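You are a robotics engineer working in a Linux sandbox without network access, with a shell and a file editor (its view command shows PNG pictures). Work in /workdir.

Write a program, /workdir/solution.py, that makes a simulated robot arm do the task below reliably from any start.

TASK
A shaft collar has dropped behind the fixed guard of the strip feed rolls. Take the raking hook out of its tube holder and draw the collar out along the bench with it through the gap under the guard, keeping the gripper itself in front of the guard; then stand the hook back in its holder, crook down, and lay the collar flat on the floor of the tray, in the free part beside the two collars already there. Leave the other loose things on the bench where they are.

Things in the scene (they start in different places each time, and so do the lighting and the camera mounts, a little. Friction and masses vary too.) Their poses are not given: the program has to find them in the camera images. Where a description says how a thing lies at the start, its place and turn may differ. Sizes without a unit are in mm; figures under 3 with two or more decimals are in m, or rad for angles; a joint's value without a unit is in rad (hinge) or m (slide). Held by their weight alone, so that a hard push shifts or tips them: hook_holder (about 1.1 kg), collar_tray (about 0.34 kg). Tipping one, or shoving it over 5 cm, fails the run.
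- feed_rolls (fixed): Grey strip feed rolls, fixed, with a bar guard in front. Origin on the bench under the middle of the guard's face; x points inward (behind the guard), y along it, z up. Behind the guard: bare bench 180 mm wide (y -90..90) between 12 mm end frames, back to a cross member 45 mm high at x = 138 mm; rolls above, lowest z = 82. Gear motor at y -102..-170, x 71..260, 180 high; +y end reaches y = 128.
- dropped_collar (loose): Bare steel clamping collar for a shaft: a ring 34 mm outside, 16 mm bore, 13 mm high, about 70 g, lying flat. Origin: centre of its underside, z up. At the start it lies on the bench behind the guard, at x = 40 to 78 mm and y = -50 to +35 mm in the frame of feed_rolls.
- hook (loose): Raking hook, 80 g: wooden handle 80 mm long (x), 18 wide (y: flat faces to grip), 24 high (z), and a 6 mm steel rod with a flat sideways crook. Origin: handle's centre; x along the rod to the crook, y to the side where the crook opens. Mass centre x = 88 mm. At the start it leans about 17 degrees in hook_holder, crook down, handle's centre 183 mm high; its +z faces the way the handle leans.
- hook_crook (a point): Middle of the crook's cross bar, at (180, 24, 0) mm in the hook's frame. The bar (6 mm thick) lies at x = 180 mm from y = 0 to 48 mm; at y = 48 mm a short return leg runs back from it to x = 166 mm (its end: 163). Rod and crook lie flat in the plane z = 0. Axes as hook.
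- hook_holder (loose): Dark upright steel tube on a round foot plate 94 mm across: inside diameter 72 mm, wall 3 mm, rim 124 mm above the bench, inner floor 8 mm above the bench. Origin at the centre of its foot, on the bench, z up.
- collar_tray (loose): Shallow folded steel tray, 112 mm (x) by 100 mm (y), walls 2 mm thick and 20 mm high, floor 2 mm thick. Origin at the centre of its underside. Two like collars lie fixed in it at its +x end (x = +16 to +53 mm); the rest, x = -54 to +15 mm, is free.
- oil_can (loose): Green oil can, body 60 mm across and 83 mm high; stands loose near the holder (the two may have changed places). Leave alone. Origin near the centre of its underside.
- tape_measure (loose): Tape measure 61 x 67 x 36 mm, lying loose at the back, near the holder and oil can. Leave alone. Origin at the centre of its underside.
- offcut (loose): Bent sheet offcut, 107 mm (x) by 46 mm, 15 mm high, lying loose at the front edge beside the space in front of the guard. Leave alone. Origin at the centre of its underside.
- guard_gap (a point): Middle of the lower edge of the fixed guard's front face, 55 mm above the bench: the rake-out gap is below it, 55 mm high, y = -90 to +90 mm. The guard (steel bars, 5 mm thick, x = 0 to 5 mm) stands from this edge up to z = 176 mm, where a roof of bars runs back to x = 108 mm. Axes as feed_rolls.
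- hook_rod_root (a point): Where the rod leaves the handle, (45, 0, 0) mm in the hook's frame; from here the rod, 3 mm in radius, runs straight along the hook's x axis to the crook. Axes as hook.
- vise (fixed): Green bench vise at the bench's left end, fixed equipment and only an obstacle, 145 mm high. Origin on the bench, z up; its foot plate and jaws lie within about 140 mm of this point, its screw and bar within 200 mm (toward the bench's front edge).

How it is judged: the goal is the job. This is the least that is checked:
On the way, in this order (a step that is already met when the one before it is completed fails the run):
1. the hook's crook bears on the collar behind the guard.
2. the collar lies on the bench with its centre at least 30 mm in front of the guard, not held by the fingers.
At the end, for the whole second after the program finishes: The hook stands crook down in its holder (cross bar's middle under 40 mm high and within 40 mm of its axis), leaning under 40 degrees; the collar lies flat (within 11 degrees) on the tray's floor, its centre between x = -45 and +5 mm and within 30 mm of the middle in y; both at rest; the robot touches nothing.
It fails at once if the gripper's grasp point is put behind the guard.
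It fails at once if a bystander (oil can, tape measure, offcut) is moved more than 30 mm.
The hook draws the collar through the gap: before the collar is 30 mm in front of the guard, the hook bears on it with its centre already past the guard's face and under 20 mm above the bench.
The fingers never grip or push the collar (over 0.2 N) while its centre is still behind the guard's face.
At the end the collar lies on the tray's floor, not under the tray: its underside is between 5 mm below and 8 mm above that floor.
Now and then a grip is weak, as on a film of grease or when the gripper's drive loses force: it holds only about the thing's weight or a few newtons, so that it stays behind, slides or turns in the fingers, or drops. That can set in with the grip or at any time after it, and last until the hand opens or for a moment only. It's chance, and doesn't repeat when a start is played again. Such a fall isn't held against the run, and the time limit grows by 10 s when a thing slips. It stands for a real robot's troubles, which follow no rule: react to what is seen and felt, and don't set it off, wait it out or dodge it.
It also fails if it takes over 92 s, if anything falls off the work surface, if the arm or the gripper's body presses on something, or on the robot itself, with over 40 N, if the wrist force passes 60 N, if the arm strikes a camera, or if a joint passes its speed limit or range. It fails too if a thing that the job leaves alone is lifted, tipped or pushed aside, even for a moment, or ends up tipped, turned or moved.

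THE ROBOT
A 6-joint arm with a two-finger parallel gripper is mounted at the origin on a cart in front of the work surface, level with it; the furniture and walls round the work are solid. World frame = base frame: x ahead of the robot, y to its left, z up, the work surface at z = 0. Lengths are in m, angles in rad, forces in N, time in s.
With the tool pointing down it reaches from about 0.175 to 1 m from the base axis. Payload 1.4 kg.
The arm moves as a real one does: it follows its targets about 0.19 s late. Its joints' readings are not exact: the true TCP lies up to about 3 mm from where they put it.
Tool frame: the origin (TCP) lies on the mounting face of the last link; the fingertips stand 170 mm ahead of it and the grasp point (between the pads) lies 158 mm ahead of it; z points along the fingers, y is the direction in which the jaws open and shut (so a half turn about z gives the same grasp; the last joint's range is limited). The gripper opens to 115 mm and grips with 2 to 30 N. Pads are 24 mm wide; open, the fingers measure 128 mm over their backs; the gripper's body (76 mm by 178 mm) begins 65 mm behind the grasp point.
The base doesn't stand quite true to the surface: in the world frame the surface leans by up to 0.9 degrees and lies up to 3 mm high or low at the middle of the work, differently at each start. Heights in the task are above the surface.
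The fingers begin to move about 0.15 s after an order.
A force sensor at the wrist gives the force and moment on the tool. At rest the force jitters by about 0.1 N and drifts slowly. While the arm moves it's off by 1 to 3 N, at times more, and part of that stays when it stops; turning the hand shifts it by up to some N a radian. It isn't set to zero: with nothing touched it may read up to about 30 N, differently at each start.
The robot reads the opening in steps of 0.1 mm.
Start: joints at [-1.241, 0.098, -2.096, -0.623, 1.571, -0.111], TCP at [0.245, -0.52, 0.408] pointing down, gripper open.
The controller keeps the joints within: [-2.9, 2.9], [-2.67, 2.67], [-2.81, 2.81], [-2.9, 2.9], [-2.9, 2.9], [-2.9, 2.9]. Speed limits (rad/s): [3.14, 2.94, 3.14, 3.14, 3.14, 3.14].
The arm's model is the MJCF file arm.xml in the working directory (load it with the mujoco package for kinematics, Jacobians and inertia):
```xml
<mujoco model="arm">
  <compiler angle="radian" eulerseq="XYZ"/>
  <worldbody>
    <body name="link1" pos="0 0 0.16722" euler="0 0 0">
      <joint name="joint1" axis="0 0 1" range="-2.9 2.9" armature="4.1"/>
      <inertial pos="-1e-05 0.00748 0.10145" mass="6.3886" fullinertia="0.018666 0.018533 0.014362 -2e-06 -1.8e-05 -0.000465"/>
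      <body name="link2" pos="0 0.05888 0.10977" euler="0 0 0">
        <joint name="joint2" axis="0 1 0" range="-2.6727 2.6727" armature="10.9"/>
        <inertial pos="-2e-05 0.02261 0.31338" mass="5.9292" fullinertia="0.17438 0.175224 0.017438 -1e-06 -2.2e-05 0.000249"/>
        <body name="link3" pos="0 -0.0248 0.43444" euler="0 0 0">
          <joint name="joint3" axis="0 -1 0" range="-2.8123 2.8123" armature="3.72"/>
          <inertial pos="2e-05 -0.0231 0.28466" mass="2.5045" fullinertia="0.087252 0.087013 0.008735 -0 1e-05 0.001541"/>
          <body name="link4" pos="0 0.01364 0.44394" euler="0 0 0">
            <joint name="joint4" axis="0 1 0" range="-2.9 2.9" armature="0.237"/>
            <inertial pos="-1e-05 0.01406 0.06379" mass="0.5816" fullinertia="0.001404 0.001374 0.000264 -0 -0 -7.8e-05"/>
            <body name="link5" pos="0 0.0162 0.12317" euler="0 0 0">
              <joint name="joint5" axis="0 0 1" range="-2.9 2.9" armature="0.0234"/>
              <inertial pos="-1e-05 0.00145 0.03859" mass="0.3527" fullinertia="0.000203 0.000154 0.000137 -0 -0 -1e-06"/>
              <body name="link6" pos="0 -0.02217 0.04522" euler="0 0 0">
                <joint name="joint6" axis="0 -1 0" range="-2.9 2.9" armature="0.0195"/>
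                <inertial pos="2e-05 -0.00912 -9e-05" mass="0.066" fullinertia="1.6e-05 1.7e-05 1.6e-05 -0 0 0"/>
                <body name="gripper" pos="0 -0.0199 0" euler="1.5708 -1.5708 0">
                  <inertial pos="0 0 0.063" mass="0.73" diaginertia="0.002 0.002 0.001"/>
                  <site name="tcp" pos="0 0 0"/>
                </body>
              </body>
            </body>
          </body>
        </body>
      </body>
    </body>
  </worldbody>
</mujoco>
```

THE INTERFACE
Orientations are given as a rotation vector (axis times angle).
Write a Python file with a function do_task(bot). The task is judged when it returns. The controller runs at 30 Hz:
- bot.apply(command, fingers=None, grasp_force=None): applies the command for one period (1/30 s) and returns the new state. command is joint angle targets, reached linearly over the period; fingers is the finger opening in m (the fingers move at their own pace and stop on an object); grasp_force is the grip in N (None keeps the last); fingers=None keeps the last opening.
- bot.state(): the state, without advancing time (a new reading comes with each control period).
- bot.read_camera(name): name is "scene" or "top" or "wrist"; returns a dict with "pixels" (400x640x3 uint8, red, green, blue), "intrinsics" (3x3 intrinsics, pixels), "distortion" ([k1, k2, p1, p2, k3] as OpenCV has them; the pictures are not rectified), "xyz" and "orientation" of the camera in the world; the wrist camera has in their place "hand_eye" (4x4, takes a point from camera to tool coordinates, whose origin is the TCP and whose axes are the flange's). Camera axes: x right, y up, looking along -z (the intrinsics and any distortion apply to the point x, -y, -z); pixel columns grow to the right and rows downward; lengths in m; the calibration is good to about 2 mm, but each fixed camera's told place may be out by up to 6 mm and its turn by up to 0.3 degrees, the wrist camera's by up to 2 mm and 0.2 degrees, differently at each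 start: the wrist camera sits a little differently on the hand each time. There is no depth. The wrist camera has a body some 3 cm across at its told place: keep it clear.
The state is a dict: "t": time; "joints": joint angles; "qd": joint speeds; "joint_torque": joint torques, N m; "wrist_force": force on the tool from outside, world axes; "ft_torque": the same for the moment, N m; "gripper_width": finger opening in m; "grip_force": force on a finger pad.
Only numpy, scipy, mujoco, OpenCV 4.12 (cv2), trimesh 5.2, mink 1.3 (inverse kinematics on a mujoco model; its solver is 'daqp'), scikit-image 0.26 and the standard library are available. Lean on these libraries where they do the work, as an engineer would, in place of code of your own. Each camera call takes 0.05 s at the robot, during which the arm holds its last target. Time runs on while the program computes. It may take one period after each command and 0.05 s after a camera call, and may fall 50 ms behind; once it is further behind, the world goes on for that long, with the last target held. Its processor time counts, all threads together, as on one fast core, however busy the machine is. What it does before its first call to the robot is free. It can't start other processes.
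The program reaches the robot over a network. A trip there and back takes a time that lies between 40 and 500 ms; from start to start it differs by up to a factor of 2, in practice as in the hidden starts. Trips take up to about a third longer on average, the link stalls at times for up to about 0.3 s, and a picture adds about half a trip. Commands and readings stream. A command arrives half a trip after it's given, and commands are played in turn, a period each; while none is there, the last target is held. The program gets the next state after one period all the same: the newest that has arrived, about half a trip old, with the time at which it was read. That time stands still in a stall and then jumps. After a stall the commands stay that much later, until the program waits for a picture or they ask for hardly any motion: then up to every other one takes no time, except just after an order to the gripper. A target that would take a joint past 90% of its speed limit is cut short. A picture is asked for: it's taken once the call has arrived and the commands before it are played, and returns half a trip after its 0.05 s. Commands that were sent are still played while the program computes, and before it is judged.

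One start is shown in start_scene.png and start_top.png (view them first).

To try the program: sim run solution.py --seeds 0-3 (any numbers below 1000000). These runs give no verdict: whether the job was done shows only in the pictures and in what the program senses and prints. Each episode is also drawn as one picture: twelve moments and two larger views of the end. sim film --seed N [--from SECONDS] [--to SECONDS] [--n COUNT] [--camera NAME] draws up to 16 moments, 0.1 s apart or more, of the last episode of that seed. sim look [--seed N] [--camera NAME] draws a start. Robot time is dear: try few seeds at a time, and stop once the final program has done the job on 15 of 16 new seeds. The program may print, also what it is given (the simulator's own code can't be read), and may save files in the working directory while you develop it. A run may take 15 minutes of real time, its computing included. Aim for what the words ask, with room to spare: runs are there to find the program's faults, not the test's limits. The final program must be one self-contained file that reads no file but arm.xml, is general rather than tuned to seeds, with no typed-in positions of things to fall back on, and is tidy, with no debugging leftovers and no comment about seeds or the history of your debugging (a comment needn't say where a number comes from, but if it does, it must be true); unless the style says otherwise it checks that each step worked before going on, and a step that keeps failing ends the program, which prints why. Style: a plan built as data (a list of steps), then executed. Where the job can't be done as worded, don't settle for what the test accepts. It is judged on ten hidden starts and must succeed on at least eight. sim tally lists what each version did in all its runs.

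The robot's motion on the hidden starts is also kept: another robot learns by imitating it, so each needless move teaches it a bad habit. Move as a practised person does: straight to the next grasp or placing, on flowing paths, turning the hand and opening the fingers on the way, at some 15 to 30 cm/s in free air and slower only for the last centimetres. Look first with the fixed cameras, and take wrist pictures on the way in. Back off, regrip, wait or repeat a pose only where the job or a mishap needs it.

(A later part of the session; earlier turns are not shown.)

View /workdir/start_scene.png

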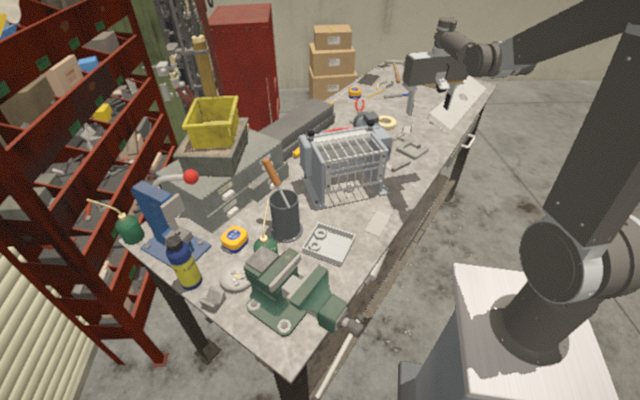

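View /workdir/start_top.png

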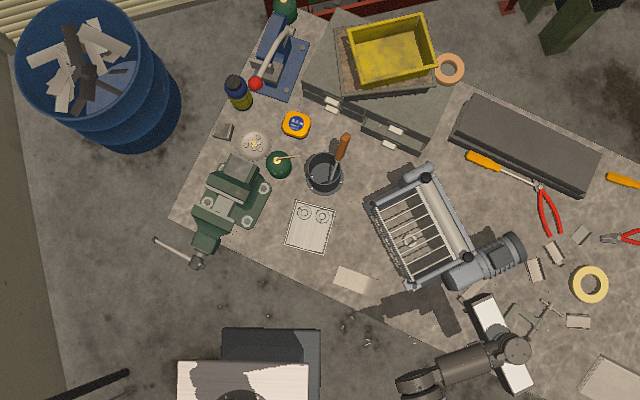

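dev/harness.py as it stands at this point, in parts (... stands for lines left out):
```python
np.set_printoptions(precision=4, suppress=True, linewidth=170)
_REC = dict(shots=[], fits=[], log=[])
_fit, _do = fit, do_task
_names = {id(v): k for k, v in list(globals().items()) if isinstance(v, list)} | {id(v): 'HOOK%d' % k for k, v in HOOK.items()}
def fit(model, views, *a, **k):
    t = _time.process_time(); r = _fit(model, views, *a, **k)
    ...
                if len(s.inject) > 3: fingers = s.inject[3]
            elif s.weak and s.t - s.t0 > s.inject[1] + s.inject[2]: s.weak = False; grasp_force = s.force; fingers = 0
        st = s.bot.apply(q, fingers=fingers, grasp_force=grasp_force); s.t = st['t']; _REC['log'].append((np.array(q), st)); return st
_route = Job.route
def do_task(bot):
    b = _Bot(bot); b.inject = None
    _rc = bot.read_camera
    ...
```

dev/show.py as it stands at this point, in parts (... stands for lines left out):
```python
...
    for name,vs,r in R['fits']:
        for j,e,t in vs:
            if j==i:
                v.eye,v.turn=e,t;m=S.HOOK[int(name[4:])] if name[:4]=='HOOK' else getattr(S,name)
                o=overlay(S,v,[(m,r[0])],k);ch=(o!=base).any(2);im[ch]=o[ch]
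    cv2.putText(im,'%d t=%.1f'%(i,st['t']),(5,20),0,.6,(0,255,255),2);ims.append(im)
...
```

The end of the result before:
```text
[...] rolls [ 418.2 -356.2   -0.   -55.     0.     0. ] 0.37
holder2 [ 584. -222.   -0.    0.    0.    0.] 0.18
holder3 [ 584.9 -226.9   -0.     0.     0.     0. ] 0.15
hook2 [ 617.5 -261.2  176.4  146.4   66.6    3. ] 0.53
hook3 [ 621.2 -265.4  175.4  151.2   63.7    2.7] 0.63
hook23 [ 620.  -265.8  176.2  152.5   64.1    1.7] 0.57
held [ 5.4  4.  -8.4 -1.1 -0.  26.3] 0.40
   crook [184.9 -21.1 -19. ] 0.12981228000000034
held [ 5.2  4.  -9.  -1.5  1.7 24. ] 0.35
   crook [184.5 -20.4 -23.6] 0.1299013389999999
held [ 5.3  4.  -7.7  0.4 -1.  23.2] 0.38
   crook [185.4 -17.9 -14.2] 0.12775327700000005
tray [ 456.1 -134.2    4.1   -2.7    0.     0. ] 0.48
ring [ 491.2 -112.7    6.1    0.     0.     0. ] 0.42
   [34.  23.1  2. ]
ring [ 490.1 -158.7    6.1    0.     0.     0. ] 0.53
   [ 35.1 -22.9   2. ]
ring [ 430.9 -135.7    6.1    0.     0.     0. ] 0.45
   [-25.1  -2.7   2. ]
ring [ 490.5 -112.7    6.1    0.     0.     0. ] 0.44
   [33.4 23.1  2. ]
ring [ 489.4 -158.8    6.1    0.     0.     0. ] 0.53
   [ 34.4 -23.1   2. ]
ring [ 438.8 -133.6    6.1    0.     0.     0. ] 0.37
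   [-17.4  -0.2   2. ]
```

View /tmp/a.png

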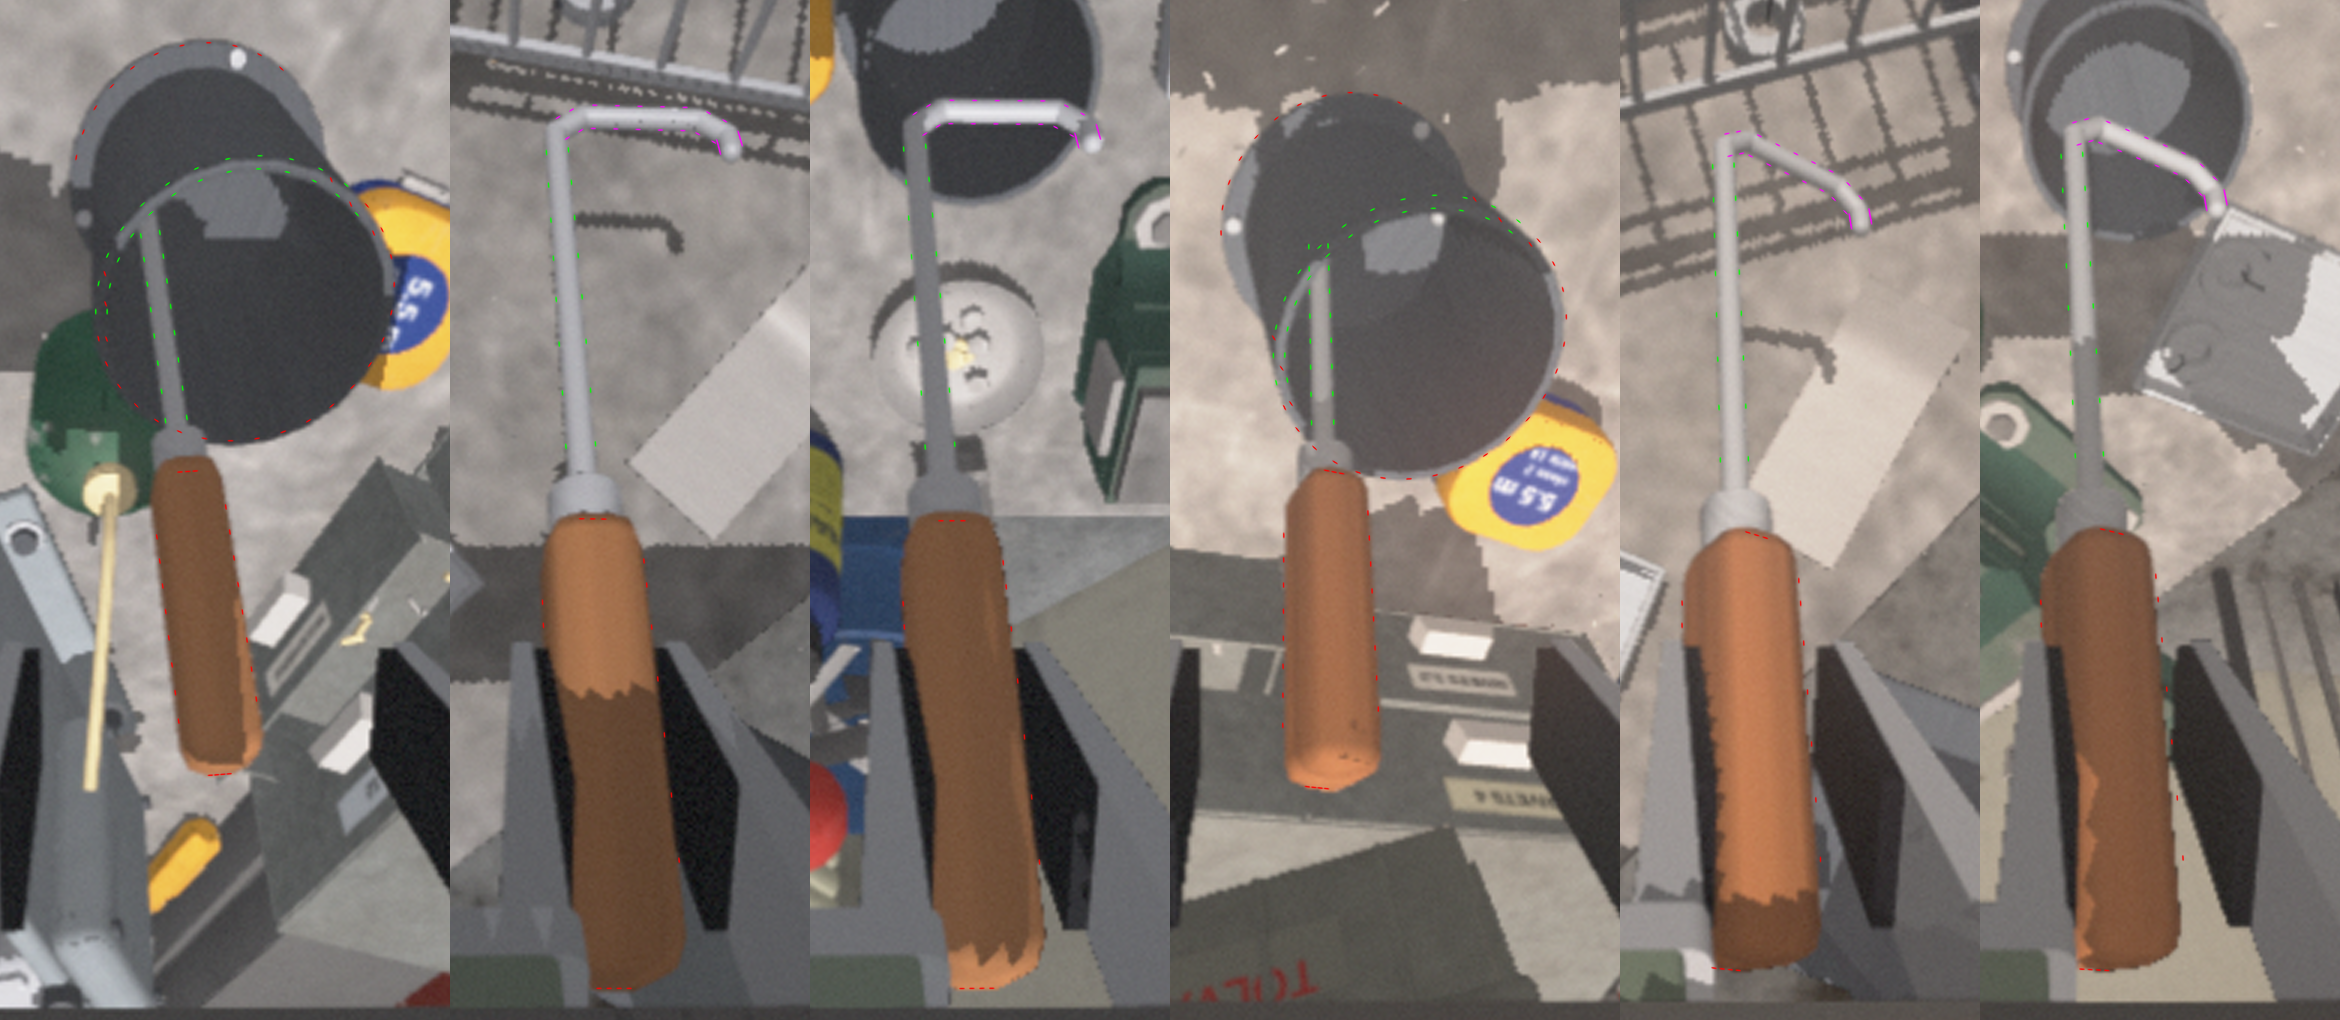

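```bash
cd /workdir; python - <<'E'
s=open('dev/p1.py').read()
def rep(a,b):
    global s
    assert a in s,a
    s=s.replace(a,b)
def between(a,b,new):
    global s
    i=s.index(a);j=s.index(b,i) if b else len(s);s=s[:i]+new+s[j:]
rep("rectangle(56, 50, 10, 12, 10)","rectangle(57.2, 51.2, 10, 12, 10)")
rep("rectangle(56, 50, 20, 8)","rectangle(57.2, 51.2, 20, 8)")
rep('''0.15, "feed rolls"''','''0.12, "feed rolls"''')
rep('''0.1, "hook's holder"''','''0.08, "hook's holder"''')
open('dev/p1.py','w').write(s)

s=open('dev/p2.py').read()
rep("TURN_RATE = 1.8  # rad/s\nBUMP_FORCE = 22.0","TURN_RATE, JOINT_SPEED = 1.8, 2.0  # rad/s\nBUMP_FORCE = 20.0")
rep("0.28, 0.09, 0.02","0.28, 0.09, 0.025")
rep("        self.held_width = None\n\n    def hand","        self.held_width = None\n        self.wrenches = deque(maxlen=10)\n\n    def hand")
between("    def wrench(self)","    def set_fingers",'''    def felt(self):
        """The change of force and moment over the last third of a second, in the hand's axes."""
        return self.wrenches[-1] - self.wrenches[0]

''')
rep('''        self.orders = {}
        if self.held''','''        self.orders = {}
        self.wrenches.append(np.array([self.state["wrist_force"], self.state["ft_torque"]]) @ axes(self.hand()))
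        if self.held''')
between("    def move(self","    def settle",'''    def trajectory(self, legs):
        """Rows of hand pose and joint angles, one per period, through the legs with rounded corners."""
        corners = np.array([self.target] + [hand for hand, _ in legs])
        steps = np.diff(corners, axis=0)
        times = np.cumsum(np.r_[0, np.maximum(np.linalg.norm(steps[:, :3], axis=1) / [speed for _, speed in legs],
                                              np.linalg.norm(steps[:, 3:], axis=1) / TURN_RATE) + 1e-6])
        clock = np.linspace(0, times[-1], int(times[-1] / (2 * PERIOD)) + 2)
        rows, joints = [], self.joints
        for hand in make_interp_spline(times, corners, k=1)(clock):
            joints = self.solve(hand, joints, 2)
            rows.append(np.r_[hand, joints])
        turning = np.abs(np.diff(rows, axis=0))[:, 6:].max(1) / JOINT_SPEED
        times = np.cumsum(np.r_[0, np.maximum(np.diff(clock), turning)])
        clock = np.clip(np.arange(-5, times[-1] / PERIOD + 7) * PERIOD, 0, times[-1])
        window = np.hanning(15)
        return convolve1d(make_interp_spline(times, rows, k=1)(clock), window / window.sum(), axis=0, mode="nearest")

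    def play(self, row):
        self.target, self.joints = row[:6], row[6:]
        self.tick()

    def move(self, *legs, until=None):
        """Go through (pose, speed) legs. Stops early once `until` holds for what is felt; backs off from a bump."""
        rows = self.trajectory(legs)
        self.wrenches.clear()
        for index, row in enumerate(rows):
            self.play(row)
            if until and until(self.felt()):
                return True
            if np.linalg.norm(self.felt()[0]) > BUMP_FORCE and index > 12:
                for earlier in rows[max(index - 20, 0):index][::-1]:
                    self.play(earlier)
                raise Mishap("the hand bumped into something")
        return False

''')
rep("min(readings[-1], np.mean(widths))","min(readings[-1], widths[0] + 3 * MM)")
between("    def touch_down","# ------------------------------------------------------------","\n")
between("HOOK_ANGLE = ",None,'''HOOK_ANGLE = 42 * DEG  # between the fingers and the rod: keeps the hand off the bench and the crook in view
HOOK_OPENING, HOOK_FORCE = 50 * MM, 28.0
COLLAR_OPENING, COLLAR_FORCE = 54 * MM, 12.0
STANDOFF = 65 * MM  # the hand takes its last look this far before a grip
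SEAT = 20 * MM  # from the cross bar's axis to the centre of a collar that bears on it


def collar_grasp(collar, heading, pitch):
    """Hand pose with the pads about a collar and the fingertips 3.5 mm above what it lies on."""
    height = 12 * MM * (np.sin(pitch) + abs(np.cos(pitch))) + 3.5 * MM
    return pose(collar + height * UP - 10 * MM * np.cos(pitch) * along(heading), heading, pitch)


def raised(hand, height):
    return hand + pose(height * UP)


class Job:
    """What is known about the bench, and the steps that change it."""

    def __init__(self, bot):
        self.bot, self.arm = bot, Arm(bot)
        self.parked = self.arm.target
        self.things, self.green = {}, None
        self.hook = None  # as last seen, while it is not in the hand
        self.in_hand = None  # the hook in the hand's frame
        self.collar = None
        self.grip_sound = self.hook_let_go = self.hook_home = False
        self.collar_seen = self.collar_out = self.collar_home = False
        self.attempt = 0  # earlier failures of the step under way

    @property
    def holding(self):
        return self.arm.held_width is not None

    # ------------------------------------------------------------ finding room

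    def obstacles(self, without=()):
        points = [to_world(place, SOLIDS[name]) for name, place in self.things.items() if name not in without]
        if self.hook and self.hook.standing and "hook" not in without:
            points.append(to_world(self.hook.pose, STANDING_HANDLE))
        return np.vstack(points + [self.green])

    def carried_boxes(self):
        boxes = hand_boxes(self.arm.opening)
        if self.holding and self.in_hand:
            bar_end = crook(self.in_hand.side) * [1, 2, 1]
            rod = np.vstack([lattice((40, 180), (0, 0), (0, 0), step=20), crook(self.in_hand.side), bar_end])
            return np.vstack([boxes, boxes_round(to_world(self.in_hand.pose, rod), 8 * MM)])
        return boxes

    def travel(self, goal, first=()):
        """Go to the goal after the first legs: straight if that is clear, else over the lowest arch that is."""
        start = first[-1][0] if first else self.arm.target
        boxes, points = self.carried_boxes(), self.obstacles()
        wanted = min(20 * MM, clearance(boxes, [start, goal], points).min() - 3 * MM)
        options = [[]]
        for rise, lead in product(np.arange(1, 8) * 35 * MM, (0.25, 0.0)):
            vias = [start + share * (goal - start) for share in (lead, 1 - lead)]
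            options.append([raised(via, max((start[2] + goal[2]) / 2 + rise - via[2], 0)) for via in vias])
        roomiest = (None, -np.inf)
        for vias in options:
            corners = [start, *vias, goal]
            samples = np.vstack([np.linspace(a, b, 6 if vias else 14)[1:] for a, b in zip(corners, corners[1:])])
            roomiest = best([roomiest, (vias, clearance(boxes, samples, points).min())])
            if roomiest[1] >= wanted:
                break
        self.arm.move(*first, *[(hand, FAST) for hand in [*roomiest[0], goal]])

    def choose(self, options, merits, poses_of, what):
        """The option of most merit whose poses the arm can reach."""
        for index in np.argsort(-np.array(merits))[:70]:
            if self.arm.reaches(*poses_of(options[index])):
                return options[index]
        raise Mishap(f"the arm cannot reach a pose to {what}")

    def look_from_above(self):
        """After a slip: open the hand, rise and look down. Returns the wrist's view and the top camera's."""
        here = self.arm.target
        above = pose((*here[:2], max(here[2] + 50 * MM, 0.27 if self.in_hand else 0.15)), here[3], max(here[4], 80 * DEG))
        self.arm.set_fingers(0.08)
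        self.travel(self.parked if self.attempt else above, [(raised(here, 40 * MM), 2 * NEAR)])
        return [self.arm.look(), View(self.bot.read_camera("top"))]

    # ------------------------------------------------------------ looking round

    def survey(self):
        """Find everything with the fixed cameras."""
        top, scene = (View(self.bot.read_camera(name)) for name in ("top", "scene"))
        rolls, holder = find_rolls(top), find_holder(top)
        tray = find_tray(top, rolls)
        self.hook = require(find_standing_hook(top, holder, [-1]), 0.15, "hook")
        self.green = green_things(top, scene, tray)
        found = {"rolls": rolls, "holder": holder, "tray": tray,
                 "offcut": find_offcut(top, rolls, tray), "can": find_spout(top, holder)}
        self.things = {name: place for name, place in found.items() if place is not None}

    def look_behind_guard(self):
        """On the way to the hook, look down through the guard's roof. The hand passes in front of the guard."""
        rough = self.things["rolls"]
        lookout = pose(to_world(rough, (-25 * MM, (45 - 13 * self.attempt) * MM, 0.27)), rough[3] + 40 * DEG, 76 * DEG)
        corner = pose(to_world(rough, (-25 * MM, -110 * MM, 0.265)), *(self.arm.target + lookout)[3:] / 2)
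        self.arm.move(*([] if self.attempt else [(corner, FAST)]), (lookout, FAST))
        view = self.arm.look()
        rolls = require(fit(ROLLS, [view], rough, (16, 16, 7, 2.5), draws=800), 0.15, "guard")
        middle = pose(to_world(rolls, (59 * MM, -7 * MM, 0)))
        self.collar = require(fit(COLLAR, [view], middle, (55, 55), draws=1500), 0.25, "collar")
        shift = pose(rolls[:3] - rough[:3])  # the top camera's error
        self.things = {name: place + shift for name, place in self.things.items()} | {"rolls": rolls}
        self.green = self.green + shift[:3]
        self.hook = self.hook._replace(pose=self.hook.pose + shift)
        self.collar_seen = True

    # ------------------------------------------------------------ the hook

    def locate_hook(self, views):
        self.hook = None
        found = best(find_standing_hook(view, self.things["holder"], (1, -1)) for view in views)
        if found[1] < 0.35:
            found = best([found] + [find_lying_hook(view, self.things["rolls"][2]) for view in views])
        self.hook = require(found, 0.2, "hook")
        self.hook_home = self.hook.standing

    def find_hook(self):
        views = self.look_from_above()
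        self.locate_hook(views)
        self.in_hand = None

    def hook_grasp(self):
        """Hand pose on the handle: square to it, or as little twisted as the last joint's range allows."""
        hook = self.hook
        angles = [HOOK_ANGLE] if hook.standing else np.array([48, 54, 60, 70]) * DEG
        centre = to_world(hook.pose, (-3 * MM, 0, 0))
        if not hook.standing:
            centre[2] = max(centre[2], self.things["rolls"][2] + 21 * MM)
        options, merits = [], []
        for angle, twist in product(angles, np.arange(-20, 21, 2.5) * DEG):
            options.append(within_wrist_turn(pose_of(centre, axes(hook.pose) @ axes(pose((0, 0, 0), 0, angle, twist)))))
            merits.append(-abs(twist) - 0.3 * angle - 0.02 * abs(options[-1][3] - self.things["rolls"][3]))
        room = clearance(hand_boxes(HOOK_OPENING), options, self.obstacles(without=["hook"]))
        return self.choose(options, merits + 20 * np.minimum(room, 5 * MM),
                           lambda hand: (hand, backed(hand, STANDOFF)), "grip the hook")

    def take_hook(self):
        arm, hook = self.arm, self.hook
        arm.set_fingers(HOOK_OPENING)
        self.travel(backed(self.hook_grasp(), STANDOFF))
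        view = arm.look()
        self.hook = None
        if hook.standing:
            holder = self.things["holder"] = require(fit(HOLDER, [view], self.things["holder"], (10, 10)), 0.06, "holder")
            found = fit(STANDING_HOOK, [view], hook.pose, (12, 12, 7, 20, 7, 7), 4.0, 900, in_tube(holder, hook.side))
        else:
            found = fit(LYING_HOOK[hook.side], [view], hook.pose, (14, 14, 8, 5, 5, 15), 4.0, 1500)
        self.hook = hook = hook._replace(pose=require(found, 0.2, "hook's handle"))
        hand = self.hook_grasp()
        self.travel_in(hand)
        self.hook, self.hook_home = None, False
        arm.grip(HOOK_FORCE, (15 * MM, 27 * MM), "handle")
        seat = pose_of(to_local(hand, hook.pose[:3]), axes(hand).T @ axes(hook.pose))
        self.in_hand, self.grip_sound = hook._replace(pose=seat), True

    def travel_in(self, hand):
        """Close in on a grip along the fingers."""
        line_up = [(backed(hand, STANDOFF), FAST)] if abs(hand[3] - self.arm.target[3]) > 30 * DEG else []
        self.arm.move(*line_up, (backed(hand, 22 * MM), 2 * NEAR), (hand, 0.07))

    def held_hook(self, hand):
        return compose(hand, self.in_hand.pose)

    def hand_for_crook(self, point, heading, pitch):
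        """The hand's pose that puts the held crook level, its middle at a point, the rod at a heading and pitch."""
        turn = axes(pose(point, heading, pitch)) @ axes(self.in_hand.pose).T
        hand = pose_of(point - turn @ to_world(self.in_hand.pose, crook(self.in_hand.side)), turn)
        hand[3] = heading + wrap(hand[3] - heading)
        return hand

    def freeing_legs(self):
        """Legs that take the held hook out of its tube, out from under the guard, or up off the bench."""
        here, rolls, floor = self.arm.target, self.things["rolls"], self.things["holder"][:3]
        hook = self.held_hook(here)
        tip, heading = to_world(hook, crook(self.in_hand.side)), here[3] + wrap(hook[3] - here[3])
        depth, aside, height = to_local(rolls, tip)
        if np.linalg.norm((tip - floor)[:2]) < 45 * MM and height < RIM_HEIGHT:
            turn = np.sign(rolls[3] - heading) * DEG
            return [(self.hand_for_crook(floor + 10 * MM * along(heading) + 45 * MM * UP, heading + 4 * turn, 74 * DEG), NEAR),
                    (self.hand_for_crook(floor + 160 * MM * UP, heading + 15 * turn, 74 * DEG), 0.2)]
        if depth > -15 * MM and abs(aside) < 100 * MM and height < 55 * MM:
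            lifted = self.hand_for_crook(tip + (26 * MM - height) * UP, heading, 7 * DEG)
            return [(lifted, NEAR), (lifted - pose((depth + 35 * MM) * along(heading)), 0.15)]
        return [(raised(here, 40 * MM - height), 2 * NEAR)] if height < 25 * MM else []

    def check_hook_in_hand(self, view, models, first_look=False):
        """Measure how the hook sits in the fingers, and whether that is still a grip to rake with."""
        view, model = view.relative_to(self.arm.hand()), models[self.in_hand.side]
        frame, same = self.in_hand.pose, np.zeros(6)
        spread = np.array((9, 6, 9, 3, 8, 30) if first_look else (5, 3, 5, 2, 5, 10))
        found = fit(model, [view.relative_to(frame)], same, spread, 4.0, 1500, near(same, spread / 2))
        if found[1] < 0.3:
            turned = [pose((0, 0, 0), 0, angle * DEG, frame[5]) for angle in range(-60, 31, 10)]
            rough = fit(model, [view], turned, (35, 2, 25, 0, 6), 6.0, 5000)[0]
            spread = np.array((8, 6, 8, 3, 5, 30))
            anew = fit(model, [view.relative_to(rough)], same, spread, 4.0, 1500, near(same, spread))
            frame, found = (rough, anew) if anew[1] > found[1] else (frame, found)
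        seat = compose(frame, found[0])
        self.in_hand = self.in_hand._replace(pose=seat)
        slide = to_local(seat, np.zeros(3))
        self.grip_sound = found[1] > 0.2 and 30 * DEG < -seat[4] < 64 * DEG and abs(slide[0]) < 22 * MM

    def stroke_poses(self, heading, outlet):
        """Hand poses of the stroke: at the gap, above the spot behind the collar, down there, bearing, drawn out."""
        rolls, ahead = self.things["rolls"], along(heading)
        depth = to_local(rolls, self.collar[:3])[0]
        beyond = np.clip(126 * MM - depth, 24 * MM, 38 * MM)  # short of the cross member
        behind = self.collar[:3] + beyond * ahead - 2 * MM * self.in_hand.side * along(heading + 90 * DEG)
        gap = behind - max(depth + beyond + 25 * MM, 30 * MM) * ahead
        return [self.hand_for_crook(point + height * MM * UP, heading, pitch * DEG) for point, height, pitch in (
            (gap, 30, 9), (behind, 26, 7), (behind, 3, 14), (self.collar[:3] + SEAT * ahead, 3, 15),
            (outlet + SEAT * ahead, 3, 24))]

    def plan_stroke(self):
        """The heading and the outlet spot that leave most room for raking and, later, for picking."""
        rolls, points, loose = self.things["rolls"], self.obstacles(), self.obstacles(without=["rolls"])
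        outlets, merits = [], []
        for x, y in product((-70, -85), range(-20, 51, 10)):
            outlets.append(to_world(rolls, (x * MM, y * MM, 0)))
            track = np.linspace(pose(self.collar[:3], rolls[3]), pose(outlets[-1], rolls[3]), 5)[2:]
            room = min(clearance(boxes_round([5 * MM * UP], 27 * MM), track, loose).min(),
                       clearance(hand_boxes(COLLAR_OPENING), collar_grasp(outlets[-1], rolls[3], 78 * DEG), points)[0])
            merits.append(min(room, 18 * MM) - 0.03 * np.linalg.norm(outlets[-1] - self.collar[:3]))
        strokes, rooms = [], []
        for index, turn in product(np.argsort(merits)[-4:], np.arange(-15, 21, 5) * DEG):
            strokes.append((rolls[3] + turn, outlets[index]))
            room = clearance(hand_boxes(self.arm.opening), self.stroke_poses(*strokes[-1]), points).min()
            rooms.append(merits[index] + min(room, 15 * MM) - 0.005 * abs(turn))
        return self.choose(strokes, rooms, lambda stroke: self.stroke_poses(*stroke), "rake")

    def rake(self):
        arm, rolls = self.arm, self.things["rolls"]
        heading, outlet = self.plan_stroke()
        gap = to_world(self.held_hook(self.stroke_poses(heading, outlet)[0]), crook(self.in_hand.side))
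        ready = self.hand_for_crook(gap - 30 * MM * along(heading) + 85 * MM * UP, heading, 30 * DEG)
        self.travel(ready, self.freeing_legs())
        view = arm.look()
        self.check_hook_in_hand(view, HELD_HOOK, first_look=True)
        if not self.grip_sound:
            raise Mishap("the hook has shifted in the fingers")
        if self.attempt:
            self.locate_collar_by_guard([view, View(self.bot.read_camera("top"))])
        heading, outlet = self.plan_stroke()
        ahead = along(heading)
        gap, above, down, bearing_on, out = self.stroke_poses(heading, outlet)
        arm.move((gap + pose(12 * MM * UP - 15 * MM * ahead), FAST), (gap, 0.18), (above, 0.18), (raised(down, 11 * MM), 0.04))
        touched = arm.move((raised(down, -8 * MM), CREEP), until=lambda felt: felt[1, 1] < -0.13)
        level = np.clip(arm.hand()[2] - down[2] - 1 * MM, -8 * MM, 4 * MM) if touched else -5 * MM
        out = raised(out, level)
        arm.move((raised(down, level), NEAR), (raised(bearing_on, level), 0.06), (out, 0.12),
                 (out + pose(7 * MM * ahead + 7 * MM * UP), 0.04), (out + pose(8 * MM * ahead + 50 * MM * UP), 0.2))
        view = arm.look()
        self.check_hook_in_hand(view, HELD_HOOK)
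        self.collar, quality = fit(COLLAR, [view], pose(outlet), (20, 20))
        if quality < 0.3:
            self.locate_collar_by_guard([view, View(self.bot.read_camera("top"))])
        self.collar_out = to_local(rolls, self.collar[:3])[0] < -50 * MM
        if not self.collar_out:
            raise Mishap("the collar did not come out with the hook")

    def locate_collar_by_guard(self, views):
        rolls = self.things["rolls"]
        spots = [pose(at) for at in to_world(rolls, lattice((-80, 100), (-50, 50), (0, 0), step=35))]
        self.collar = require(best(fit(COLLAR, [view], spots, (22, 22), 2.0, 5000) for view in views), 0.25, "collar")

    def stow_poses(self, heading, pitch):
        """Hand poses with the crook over the holder, in its mouth, and just above its floor."""
        floor = self.things["holder"][:3]
        aslant = 50 * MM * np.cos(pitch) * along(heading)
        return [self.hand_for_crook(point, heading, pitch) for point in (
            floor + 165 * MM * UP, floor + 95 * MM * UP, floor + aslant + 14 * MM * UP)]

    def stow_pitch(self):
        """The rod's pitch for the holder; a hook that hangs steeper in a weak grip is left so."""
        return np.clip(self.held_hook(self.arm.hand())[4], 75 * DEG, 90 * DEG)

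    def stow_hook(self):
        arm, holder = self.arm, self.things["holder"]
        if not self.grip_sound:  # let it hang free, to see where it settles
            legs = self.freeing_legs()
            here = legs[-1][0] if legs else arm.target
            arm.move(*legs, (pose((*here[:2], max(here[2], 0.26)), here[3], 90 * DEG), 0.2))
            self.check_hook_in_hand(arm.look(), HELD_HOOK)
        points, pitch = self.obstacles(without=["holder"]), self.stow_pitch()
        handle = boxes_round(lattice((-30, 50), (0, 0), (0, 0), step=20) - crook(self.in_hand.side), 12 * MM)
        headings, merits = bearing(holder) + np.r_[-160:-39:10, 40:161:10] * DEG, []
        for heading in headings:
            leaning = pose(holder[:3] + 20 * MM * along(heading) + 11 * MM * UP, heading, 63 * DEG)
            room = min(clearance(handle, leaning, points)[0],
                       clearance(self.carried_boxes(), self.stow_poses(heading, pitch), points).min())
            merits.append(min(room, 25 * MM) - 0.004 * abs(heading - arm.target[3]))
        heading = self.choose(headings, merits, lambda h: self.stow_poses(h, pitch), "stand the hook in its holder")
        self.travel(self.stow_poses(heading, pitch)[0], self.freeing_legs())
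        view = arm.look()
        self.check_hook_in_hand(view, HOOK_OVER_HOLDER)
        seen, quality = fit(HOLDER, [view], holder, (10, 10))
        if quality > 0.06:
            self.things["holder"] = seen
        over, mouth, down = self.stow_poses(heading, self.stow_pitch())
        arm.move((raised(over, -15 * MM), NEAR), (mouth, 0.15), (raised(down, 20 * MM), 0.15), (down, 0.05))
        arm.release(HOOK_OPENING)
        self.hook = Hook(self.held_hook(down), self.in_hand.side, True)
        self.hook_let_go = True

    def leave_hook(self):
        """Draw back from the holder toward the next grip, and see that the hook stands."""
        self.hook_let_go, withdraw = False, [(backed(self.arm.target, STANDOFF), 0.2)]
        if self.collar_out:
            self.arm.set_fingers(COLLAR_OPENING)
            self.travel(backed(self.collar_pick_pose(), STANDOFF), withdraw)
            self.locate_hook([View(self.bot.read_camera("top"))])
        else:
            self.arm.move(*withdraw)
            self.locate_hook([self.arm.look()])
        self.in_hand = None
        if not self.hook_home:
            raise Mishap("the hook does not stand in its holder")

    # ------------------------------------------------------------ the collar

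    def collar_pick_pose(self):
        facing = self.things["rolls"][3]
        options = np.array([within_wrist_turn(collar_grasp(self.collar[:3], facing + turn * DEG, pitch * DEG))
                            for turn, pitch in product(range(-180, 180, 15), (90, 78))])
        room = clearance(hand_boxes(COLLAR_OPENING), options, self.obstacles())
        merits = np.minimum(room, 15 * MM) - 0.002 * np.abs(options[:, 3] - facing)
        return self.choose(options, merits, lambda hand: (hand, backed(hand, STANDOFF)), "grip the collar")

    def locate_collar(self, views, around, reach):
        """Find the loose collar near a point, on the bench or in the tray, and note whether it is home."""
        tray = self.things["tray"]

        def not_the_others(poses):
            x, y, _ = to_local(tray, poses[:, :3]).T
            return 1.0 * (np.hypot(x - 35 * MM, np.abs(y) - 23 * MM) < 12 * MM)

        def in_tray(collar):
            return np.all(np.abs(to_local(tray, collar[:3])[:2]) < (50 * MM, 44 * MM))

        guess, draws = pose((*around[:2], tray[2])), 300 + reach * reach // 2
        on_bench, on_steel = (best(fit(model, [view], guess, (reach, reach), 2.5, draws, not_the_others) for view in views)
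                              for model in (COLLAR, COLLAR_ON_STEEL))
        self.collar = require(on_steel if on_bench[1] < 0.3 else on_bench, 0.25, "collar")
        if in_tray(self.collar):
            self.collar[2] = tray[2] + 2 * MM
        x, y, _ = to_local(tray, self.collar[:3])
        self.collar_home = -40 * MM < x < 1 * MM and abs(y) < 26 * MM

    def find_collar(self):
        lost_at = self.lost_at = self.lost_at if self.attempt else self.arm.hand()
        self.locate_collar(self.look_from_above(), lost_at, 150 if self.attempt else 80)

    def pick_collar(self):
        arm, hand = self.arm, self.collar_pick_pose()
        arm.set_fingers(COLLAR_OPENING)
        if np.abs(backed(hand, STANDOFF) - arm.target).max() > 2 * MM:
            self.travel(backed(hand, STANDOFF))
        view, expected, self.collar = arm.look(), self.collar, None
        found = fit(COLLAR, [view], expected, (16, 16))
        if found[1] < 0.3:
            found = best([found, fit(COLLAR_ON_STEEL, [view], expected, (16, 16))])
        self.travel_in(collar_grasp(require(found, 0.25, "collar")[:3], *hand[3:5]))
        arm.grip(COLLAR_FORCE, (30 * MM, 38 * MM), "collar")

    def collar_place_pose(self):
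        tray, here = self.things["tray"], self.arm.target
        options = np.array([
            within_wrist_turn(collar_grasp(to_world(tray, (-20 * MM, y * MM, 2 * MM)), tray[3] + turn * DEG, here[4]))
            for y, turn in product((0, -10, 10), range(-180, 180, 15))])
        room = clearance(hand_boxes(COLLAR_OPENING - 8 * MM), options, self.obstacles())
        off_middle = np.abs(to_local(tray, options[:, :3])[:, 1])
        merits = np.minimum(room, 12 * MM) - 0.002 * np.abs(options[:, 3] - here[3]) - 0.1 * off_middle
        return self.choose(options, merits, lambda hand: (hand, backed(hand, STANDOFF)), "lay the collar down")

    def place_collar(self):
        arm, expected, hand = self.arm, self.things["tray"], self.collar_place_pose()
        self.travel(raised(hand, 40 * MM), [(raised(arm.target, 35 * MM), 0.15)])
        tray = self.things["tray"] = require(fit(TRAY, [arm.look()], expected, (12, 12, 5, 3)), 0.15, "tray")
        hand = hand + pose(tray[:3] - expected[:3])
        arm.move((raised(hand, 10 * MM), NEAR), (raised(hand, 0.5 * MM), CREEP), until=lambda felt: felt[0, 0] < -6)
        arm.release(COLLAR_OPENING - 8 * MM)
        arm.move((backed(hand, 20 * MM), NEAR), (backed(hand, STANDOFF), FAST))
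        self.locate_collar([arm.look()], hand, 14)
        if not self.collar_home:
            raise Mishap("the collar does not lie in the free part of the tray")


# ---------------------------------------------------------------- the plan
# The first step that is due is carried out, so after a mishap the work resumes where it has to.

Step = namedtuple("Step", "name action due")
PLAN = [
    Step("survey the bench", Job.survey, lambda job: not job.things),
    Step("look behind the guard", Job.look_behind_guard, lambda job: not job.collar_seen),
    Step("find the hook again", Job.find_hook, lambda job: not job.holding and job.hook is None),
    Step("take the hook", Job.take_hook,
         lambda job: not job.holding and not job.hook_let_go and not (job.collar_out and job.hook_home)),
    Step("rake the collar out", Job.rake, lambda job: job.holding and job.grip_sound and not job.collar_out),
    Step("stand the hook in its holder", Job.stow_hook, lambda job: job.holding and not job.hook_home),
    Step("leave the hook standing", Job.leave_hook, lambda job: job.hook_let_go),
    Step("find the collar again", Job.find_collar, lambda job: not job.holding and job.collar is None),
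    Step("pick up the collar", Job.pick_collar, lambda job: not job.holding and not job.collar_home),
    Step("lay the collar in the tray", Job.place_collar, lambda job: not job.collar_home),
]
ATTEMPTS = 4


def do_task(bot):
    job, failures = Job(bot), Counter()
    while step := next((step for step in PLAN if step.due(job)), None):
        print(f"{job.arm.state['t']:5.1f} s  {step.name}")
        job.attempt = failures[step.name]
        try:
            step.action(job)
        except Mishap as mishap:
            failures[step.name] += 1
            print(f"         failed: {mishap}")
            if failures[step.name] == ATTEMPTS:
                print(f"Giving up: '{step.name}' failed {ATTEMPTS} times, last because {mishap}.")
                return
    print(f"{job.arm.state['t']:5.1f} s  done")
''')
rep("        self.collar = None\n        self.grip_sound","        self.collar = self.lost_at = None\n        self.grip_sound")
open('dev/p2.py','w').write(s)
s=open('dev/p1.py').read()
rep("import Counter, namedtuple","import Counter, deque, namedtuple")
rep("from scipy.ndimage","from scipy.interpolate import make_interp_spline\nfrom scipy.ndimage")
open('dev/p1.py','w').write(s)
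s=open('dev/harness.py').read()
rep("{id(v): 'HOOK%d' % k for k, v in HOOK.items()}","{id(v): '%s[%d]' % (n, k) for n in ('HELD_HOOK', 'LYING_HOOK', 'HOOK_OVER_HOLDER') for k, v in globals()[n].items()}")
rep("_route = Job.route\n",'''_choose, _chk, _mv = Job.choose, Job.check_hook_in_hand, Arm.move
def choose(s, options, merits, poses_of, what):
    r = _choose(s, options, merits, poses_of, what); P = poses_of(r)
    pts = s.obstacles(without=['hook', 'holder'] if 'holder' in what else ['hook'])
    if VERBOSE: print('      choose', what, np.round(P[0] / UNITS), 'room', np.round(clearance(hand_boxes(.02 if s.in_hand else .05), P, pts) * 1e3), np.round(to_local(s.things['rolls'], r[1]) * 1e3) if what == 'rake' else '')
    return r
def chk(s, *a, **k):
    _chk(s, *a, **k); print('      in hand', np.round(s.in_hand.pose / UNITS, 1), 'w %.1f' % (s.arm.state['gripper_width'] * 1e3), s.grip_sound)
def mv(s, *legs, until=None):
    r = _mv(s, *legs, until=until)
    if until: print('      touch', r, 'dz to end %.1f' % ((s.hand()[2] - legs[-1][0][2]) * 1e3))
    return r
Job.choose, Job.check_hook_in_hand, Arm.move = choose, chk, mv
''')
open('dev/harness.py','w').write(s)
E
sed -i "s/m=S.HOOK\[int(name\[4:\])\] if name\[:4\]=='HOOK' else getattr(S,name)/m=eval('S.'+name)/" dev/show.py
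cat > dev/build.sh <<'E'
cd /workdir; cat dev/p1.py dev/p2.py > solution.py; cat solution.py dev/harness.py > trial.py; echo "$1" >> trial.py
E
sh dev/build.sh; sim run trial.py --seeds 0-3
```

```text
seed 0: ran (31.93 s, 1.43 s of it while the program computed)
  peaks (forces smoothed over 0.04 s; joint_speed as a share of its limit): {'wrist_N': 4.52, 'joint_speed': 0.63}
  printed:
      0.0 s  survey the bench
    ID 3861_1947
      0.0 s  look behind the guard
          fit ROLLS          [ 450.9 -339.4   -0.6  -71.3    0.     0. ] 0.35 124ms
          fit COLLAR         [ 500.7 -397.5   -0.6    0.     0.     0. ] 0.44 47ms
      2.6 s  take the hook
          choose grip the hook [ 622. -220.  177.   93.  105.    3.] room [30. 75.] 
          fit HOLDER         [ 635.8 -168.6   -0.6    0.     0.     0. ] 0.11 73ms
          fit STANDING_HOOK  [ 624.  -217.4  179.6   93.2   65.     3. ] 0.68 127ms
          choose grip the hook [ 624. -219.  182.   93.  107.    3.] room [34. 83.] 
      6.5 s  rake the collar out
          choose rake [ 390. -142.   58.  -61.   51.    0.] room [26. 19. 19. 21. 15.] [-85.  20.   0.]
          fit HELD_HOOK[-1]  [ 2.2  0.4  2.2 -0.2  0.7 -0.1] 0.52 160ms
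          in hand [  2.4   0.4   5.1  -0.3 -41.3   0.1] w 17.9 True
          choose rake [ 389. -140.   56.  -61.   50.    0.] room [26. 22. 19. 25. 16.] [-85.  20.   0.]
          touch True dz to end 5.2
          fit HELD_HOOK[-1]  [-0.1  0.1  0.7 -0.  -0.5 -0.4] 0.52 151ms
          in hand [  1.9   0.5   5.5  -0.6 -41.7  -0.2] w 17.9 True
          fit COLLAR         [ 440.8 -259.8   -0.6    0.     0.     0. ] 0.48 40ms
     16.5 s  stand the hook in its holder
          choose stand the hook in its holder [ 678. -132.  342. -115.  117.    0.] room [171. 119.  67.] 
          fit HOOK_OVER_HOLDER[-1] [-0.1  0.2  0.4  0.   0.3  0.5] 0.51 160ms
          in hand [  1.6   0.7   5.8  -0.2 -41.4   0.1] w 17.9 True
          fit HOLDER         [ 637.6 -165.    -0.6    0.     0.     0. ] 0.11 54ms
     21.4 s  leave the hook standing
          choose grip the collar [ 440. -258.   17.  -71.   78.    0.] room [15. 33.] 
          fit STANDING_HOOK  [ 678.2 -122.5  173.8 -138.1   60.7   -5. ] 0.18 103ms
          fit STANDING_HOOK  [ 680.8 -125.6  172.5 -125.6   61.5    4.6] 0.72 67ms
     23.5 s  pick up the collar
          choose grip the collar [ 440. -258.   17.  -71.   78.    0.] room [15. 33.] 
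          fit COLLAR         [ 440.5 -259.4   -0.6    0.     0.     0. ] 0.54 36ms
     25.3 s  lay the collar in the tray
          choose lay the collar down [ 471. -122.   19.   -4.   78.    0.] room [11. 19.] 
          fit TRAY           [ 491.  -129.8    2.2  -18.8    0.     0. ] 0.46 72ms
          touch False dz to end 4.1
          fit COLLAR         [ 473.6 -123.6    2.2    0.     0.     0. ] 0.15 52ms
          fit COLLAR_ON_STEEL [ 470.5 -123.7    2.2    0.     0.     0. ] 0.34 36ms
     30.5 s  done
seed 1: ran (8.13 s, 0.92 s of it while the program computed)
  peaks (forces smoothed over 0.04 s; joint_speed as a share of its limit): {'wrist_N': 3.35, 'joint_speed': 0.52}
  printed:
      0.0 s  survey the bench
    ID 4033_1923
      0.0 s  look behind the guard
          fit ROLLS          [ 418.1 -356.2   -0.2  -54.9    0.     0. ] 0.35 124ms
          fit COLLAR         [ 435.2 -408.3   -0.2    0.     0.     0. ] 0.43 40ms
      2.4 s  take the hook
          choose grip the hook [ 622. -261.  180.  135.  108.   11.] room [22. 64.] 
          fit HOLDER         [ 584.3 -225.8   -0.2    0.     0.     0. ] 0.13 99ms
          fit STANDING_HOOK  [ 620.6 -260.9  177.4  146.5   63.7    5.6] 0.69 119ms
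          choose grip the hook [ 622. -261.  180.  135.  107.   11.] room [23. 65.] 
      6.5 s  rake the collar out
             failed: the arm cannot reach a pose to rake
      6.5 s  rake the collar out
             failed: the arm cannot reach a pose to rake
      6.5 s  rake the collar out
             failed: the arm cannot reach a pose to rake
      6.5 s  rake the collar out
             failed: the arm cannot reach a pose to rake
    Giving up: 'rake the collar out' failed 4 times, last because the arm cannot reach a pose to rake.
seed 2: ran (30.93 s, 1.15 s of it while the program computed)
  peaks (forces smoothed over 0.04 s; joint_speed as a share of its limit): {'wrist_N': 4.55, 'joint_speed': 0.61}
  printed:
      0.0 s  survey the bench
    ID 3679_2161
      0.0 s  look behind the guard
          fit ROLLS          [ 447.9 -368.5   -4.7  -70.     0.     0. ] 0.31 120ms
          fit COLLAR         [ 482.1 -423.6   -4.7    0.     0.     0. ] 0.44 48ms
      2.5 s  take the hook
          choose grip the hook [ 642. -188.  176.  114.  106.    1.] room [34. 84.] 
          fit HOLDER         [ 639.6 -135.9   -4.7    0.     0.     0. ] 0.19 72ms
          fit STANDING_HOOK  [ 643.3 -187.   175.3  111.4   64.9    2.8] 0.71 131ms
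          choose grip the hook [ 644. -188.  178.  111.  107.    3.] room [35. 84.] 
      6.5 s  rake the collar out
          choose rake [ 414. -162.   54.  -70.   51.   -0.] room [20. 25. 23. 27. 39.] [-85.  20.   0.]
          fit HELD_HOOK[-1]  [ 0.4  1.   0.7 -0.4  0.5  1.1] 0.48 148ms
          in hand [  2.    1.    2.8   0.4 -41.5   1. ] w 18.0 True
          choose rake [ 413. -162.   53.  -69.   50.   -1.] room [18. 25. 22. 27. 36.] [-85.  20.   0.]
          touch True dz to end 3.7
          fit HELD_HOOK[-1]  [ 0.3  0.   0.3  0.1 -0.3 -0.1] 0.48 100ms
          in hand [  2.    1.    3.3   0.4 -41.8   0.9] w 17.9 True
          fit COLLAR         [ 439.3 -285.3   -4.7    0.     0.     0. ] 0.40 24ms
     16.4 s  stand the hook in its holder
          choose stand the hook in its holder [646. -83. 338. -71. 117.   0.] room [171. 127.  79.] 
          fit HOOK_OVER_HOLDER[-1] [-0.   0.1  0.2  0.2  0.4 -0.4] 0.42 148ms
          in hand [  1.9   1.1   3.4   0.4 -41.5   0.5] w 17.9 True
          fit HOLDER         [ 636.8 -131.2   -4.7    0.     0.     0. ] 0.18 54ms
     21.2 s  leave the hook standing
          choose grip the collar [ 439. -283.   13.  -70.   78.    0.] room [17. 42.] 
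          fit STANDING_HOOK  [ 640.4  -74.1  178.3 -105.6   70.2   -4.4] 0.21 116ms
          fit STANDING_HOOK  [648.9 -78.1 173.6 -73.8  64.5  -0.4] 0.68 104ms
     23.4 s  pick up the collar
          choose grip the collar [ 439. -283.   13.  -70.   78.    0.] room [17. 40.] 
          fit COLLAR         [ 439.7 -285.4   -4.7    0.     0.     0. ] 0.56 40ms
     25.3 s  lay the collar in the tray
          choose lay the collar down [ 493. -157.   15.  -33.   78.    0.] room [14. 32.] 
          fit TRAY           [ 511.2 -170.4   -2.   -32.4    0.     0. ] 0.47 72ms
          touch False dz to end 1.6
          fit COLLAR         [ 480.6 -144.5   -2.     0.     0.     0. ] 0.08 48ms
          fit COLLAR_ON_STEEL [ 484.5 -154.6   -2.     0.     0.     0. ] 0.25 36ms
     29.5 s  done
seed 3: ran (43.28 s, 2.05 s of it while the program computed)
  peaks (forces smoothed over 0.04 s; joint_speed as a share of its limit): {'wrist_N': 4.57, 'joint_speed': 0.63}
  printed:
      0.0 s  survey the bench
    ID 3654_2077
      0.0 s  look behind the guard
          fit ROLLS          [ 435.3 -405.3   -7.   -61.5    0.     0. ] 0.34 112ms
          fit COLLAR         [ 446.7 -448.3   -7.     0.     0.     0. ] 0.40 44ms
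      2.3 s  take the hook
          choose grip the hook [ 655. -184.  170.  142.  107.    6.] room [29. 78.] 
          fit HOLDER         [ 618.8 -142.1   -7.     0.     0.     0. ] 0.15 76ms
          fit STANDING_HOOK  [ 652.6 -178.9  174.7  147.8   66.     3.5] 0.65 143ms
          choose grip the hook [ 654. -179.  177.  143.  108.    6.] room [33. 83.] 
      6.6 s  rake the collar out
          choose rake [ 371. -210.   52.  -67.   51.    5.] room [20. 22. 22. 17. 46.] [-85.  50.   0.]
          fit HELD_HOOK[-1]  [0.6 0.8 2.1 0.  1.  0.7] 0.46 148ms
          in hand [  1.3   1.    3.9  -2.9 -41.1  -3.2] w 18.4 True
          choose rake [ 370. -209.   50.  -67.   50.    4.] room [19. 21. 21. 15. 44.] [-85.  50.   0.]
          touch True dz to end 5.1
          fit HELD_HOOK[-1]  [-0.2 -0.1  0.9 -0.4 -1.3  1.9] 0.47 136ms
          in hand [  0.6   1.    4.5  -2.  -42.3  -1.5] w 17.9 True
          fit COLLAR         [ 434.8 -315.4   -7.     0.     0.     0. ] 0.48 40ms
     16.9 s  stand the hook in its holder
          choose stand the hook in its holder [626. -87. 334. -75. 117.   1.] room [185. 138.  72.] 
          fit HOOK_OVER_HOLDER[-1] [-0.   0.2  0.3 -0.1  0.1 -0.4] 0.41 148ms
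          in hand [  0.4   1.2   4.7  -2.3 -42.3  -1.7] w 17.9 True
          fit HOLDER         [ 617.1 -138.8   -7.     0.     0.     0. ] 0.10 72ms
     21.7 s  leave the hook standing
          choose grip the collar [ 434. -314.   11.  -61.   78.    0.] room [15. 41.] 
          fit STANDING_HOOK  [ 624.2  -90.2  172.3 -108.6   64.2   -5. ] 0.15 124ms
          fit STANDING_HOOK  [630.6 -92.5 173.4 -88.5  65.1   3.6] 0.73 108ms
     23.5 s  pick up the collar
          choose grip the collar [ 434. -314.   11.  -61.   78.    0.] room [15. 40.] 
          fit COLLAR         [ 433.8 -315.1   -7.     0.     0.     0. ] 0.53 39ms
     25.5 s  lay the collar in the tray
          choose lay the collar down [ 486. -193.   13.   -5.   78.    0.] room [16. 46.] 
          fit TRAY           [ 505.4 -189.1   -3.3   -6.3    0.     0. ] 0.39 78ms
          touch False dz to end 1.7
          fit COLLAR         [ 496.8 -179.1   -3.3    0.     0.     0. ] 0.07 48ms
          fit COLLAR_ON_STEEL [ 497.1 -179.7   -3.3    0.     0.     0. ] 0.21 32ms
             failed: cannot see the collar (match 0.21)
     29.8 s  find the collar again
          fit COLLAR         [ 427.1 -107.8   -3.3    0.     0.     0. ] 0.24 79ms
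          fit COLLAR         [ 445.4 -265.7   -3.3    0.     0.     0. ] 0.21 87ms
          fit COLLAR_ON_STEEL [ 508.4 -159.3   -3.3    0.     0.     0. ] 0.30 60ms
          fit COLLAR_ON_STEEL [ 445.  -265.7   -3.3    0.     0.     0. ] 0.27 64ms
     31.1 s  pick up the collar
          choose grip the collar [ 508. -159.   14.  -16.   90.    0.] room [ 4. 21.] 
          fit COLLAR         [ 501.4 -152.1   -1.3    0.     0.     0. ] 0.08 40ms
          fit COLLAR_ON_STEEL [ 494.9 -175.3   -1.3    0.     0.     0. ] 0.16 60ms
             failed: cannot see the collar (match 0.16)
     32.6 s  find the collar again
          fit COLLAR         [ 550.7 -157.5   -3.3    0.     0.     0. ] 0.19 76ms
          fit COLLAR         [ 464.7 -224.4   -3.3    0.     0.     0. ] 0.24 76ms
          fit COLLAR_ON_STEEL [ 475.9 -182.4   -3.3    0.     0.     0. ] 0.30 60ms
          fit COLLAR_ON_STEEL [ 467.2 -221.3   -3.3    0.     0.     0. ] 0.42 56ms
     33.8 s  pick up the collar
          choose grip the collar [ 467. -221.   14.  -16.   90.    0.] room [ 9. 36.] 
          fit COLLAR         [ 458.1 -219.7   -1.3    0.     0.     0. ] 0.13 35ms
          fit COLLAR_ON_STEEL [ 468.9 -220.5   -1.3    0.     0.     0. ] 0.17 28ms
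             failed: cannot see the collar (match 0.17)
     35.3 s  find the collar again
          fit COLLAR         [ 465.7 -146.9   -3.3    0.     0.     0. ] 0.18 72ms
          fit COLLAR         [ 467.3 -150.2   -3.3    0.     0.     0. ] 0.33 60ms
          fit COLLAR_ON_STEEL [ 464.4 -156.3   -3.3    0.     0.     0. ] 0.33 40ms
          fit COLLAR_ON_STEEL [ 467.2 -149.7   -3.3    0.     0.     0. ] 0.35 52ms
     36.6 s  pick up the collar
          choose grip the collar [ 467. -150.   14. -121.   90.    0.] room [ 9. 21.] 
          fit COLLAR         [ 469.2 -147.3   -1.3    0.     0.     0. ] 0.13 44ms
          fit COLLAR_ON_STEEL [ 468.6 -157.8   -1.3    0.     0.     0. ] 0.19 32ms
             failed: cannot see the collar (match 0.19)
     38.9 s  find the collar again
          fit COLLAR         [ 546.9 -229.5   -3.3    0.     0.     0. ] 0.15 60ms
          fit COLLAR         [ 543.9 -229.1   -3.3    0.     0.     0. ] 0.25 52ms
          fit COLLAR_ON_STEEL [ 527.  -136.6   -3.3    0.     0.     0. ] 0.37 40ms
          fit COLLAR_ON_STEEL [ 424.3 -109.5   -3.3    0.     0.     0. ] 0.41 40ms
     40.1 s  pick up the collar
          choose grip the collar [ 424. -110.   12.  -61.   90.    0.] room [16. 27.] 
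          fit COLLAR         [423.8 -95.2  -3.3   0.    0.    0. ] 0.07 36ms
          fit COLLAR_ON_STEEL [ 411.1 -120.6   -3.3    0.     0.     0. ] 0.13 36ms
             failed: cannot see the collar (match 0.13)
    Giving up: 'pick up the collar' failed 4 times, last because cannot see the collar (match 0.13).
seed 0 drawn, picture: /workdir/pics/film_16_0.png
seed 1 drawn, picture: /workdir/pics/film_16_1.png
seed 2 drawn, picture: /workdir/pics/film_16_2.png
seed 3 drawn, picture: /workdir/pics/film_16_3.png
4 run
```

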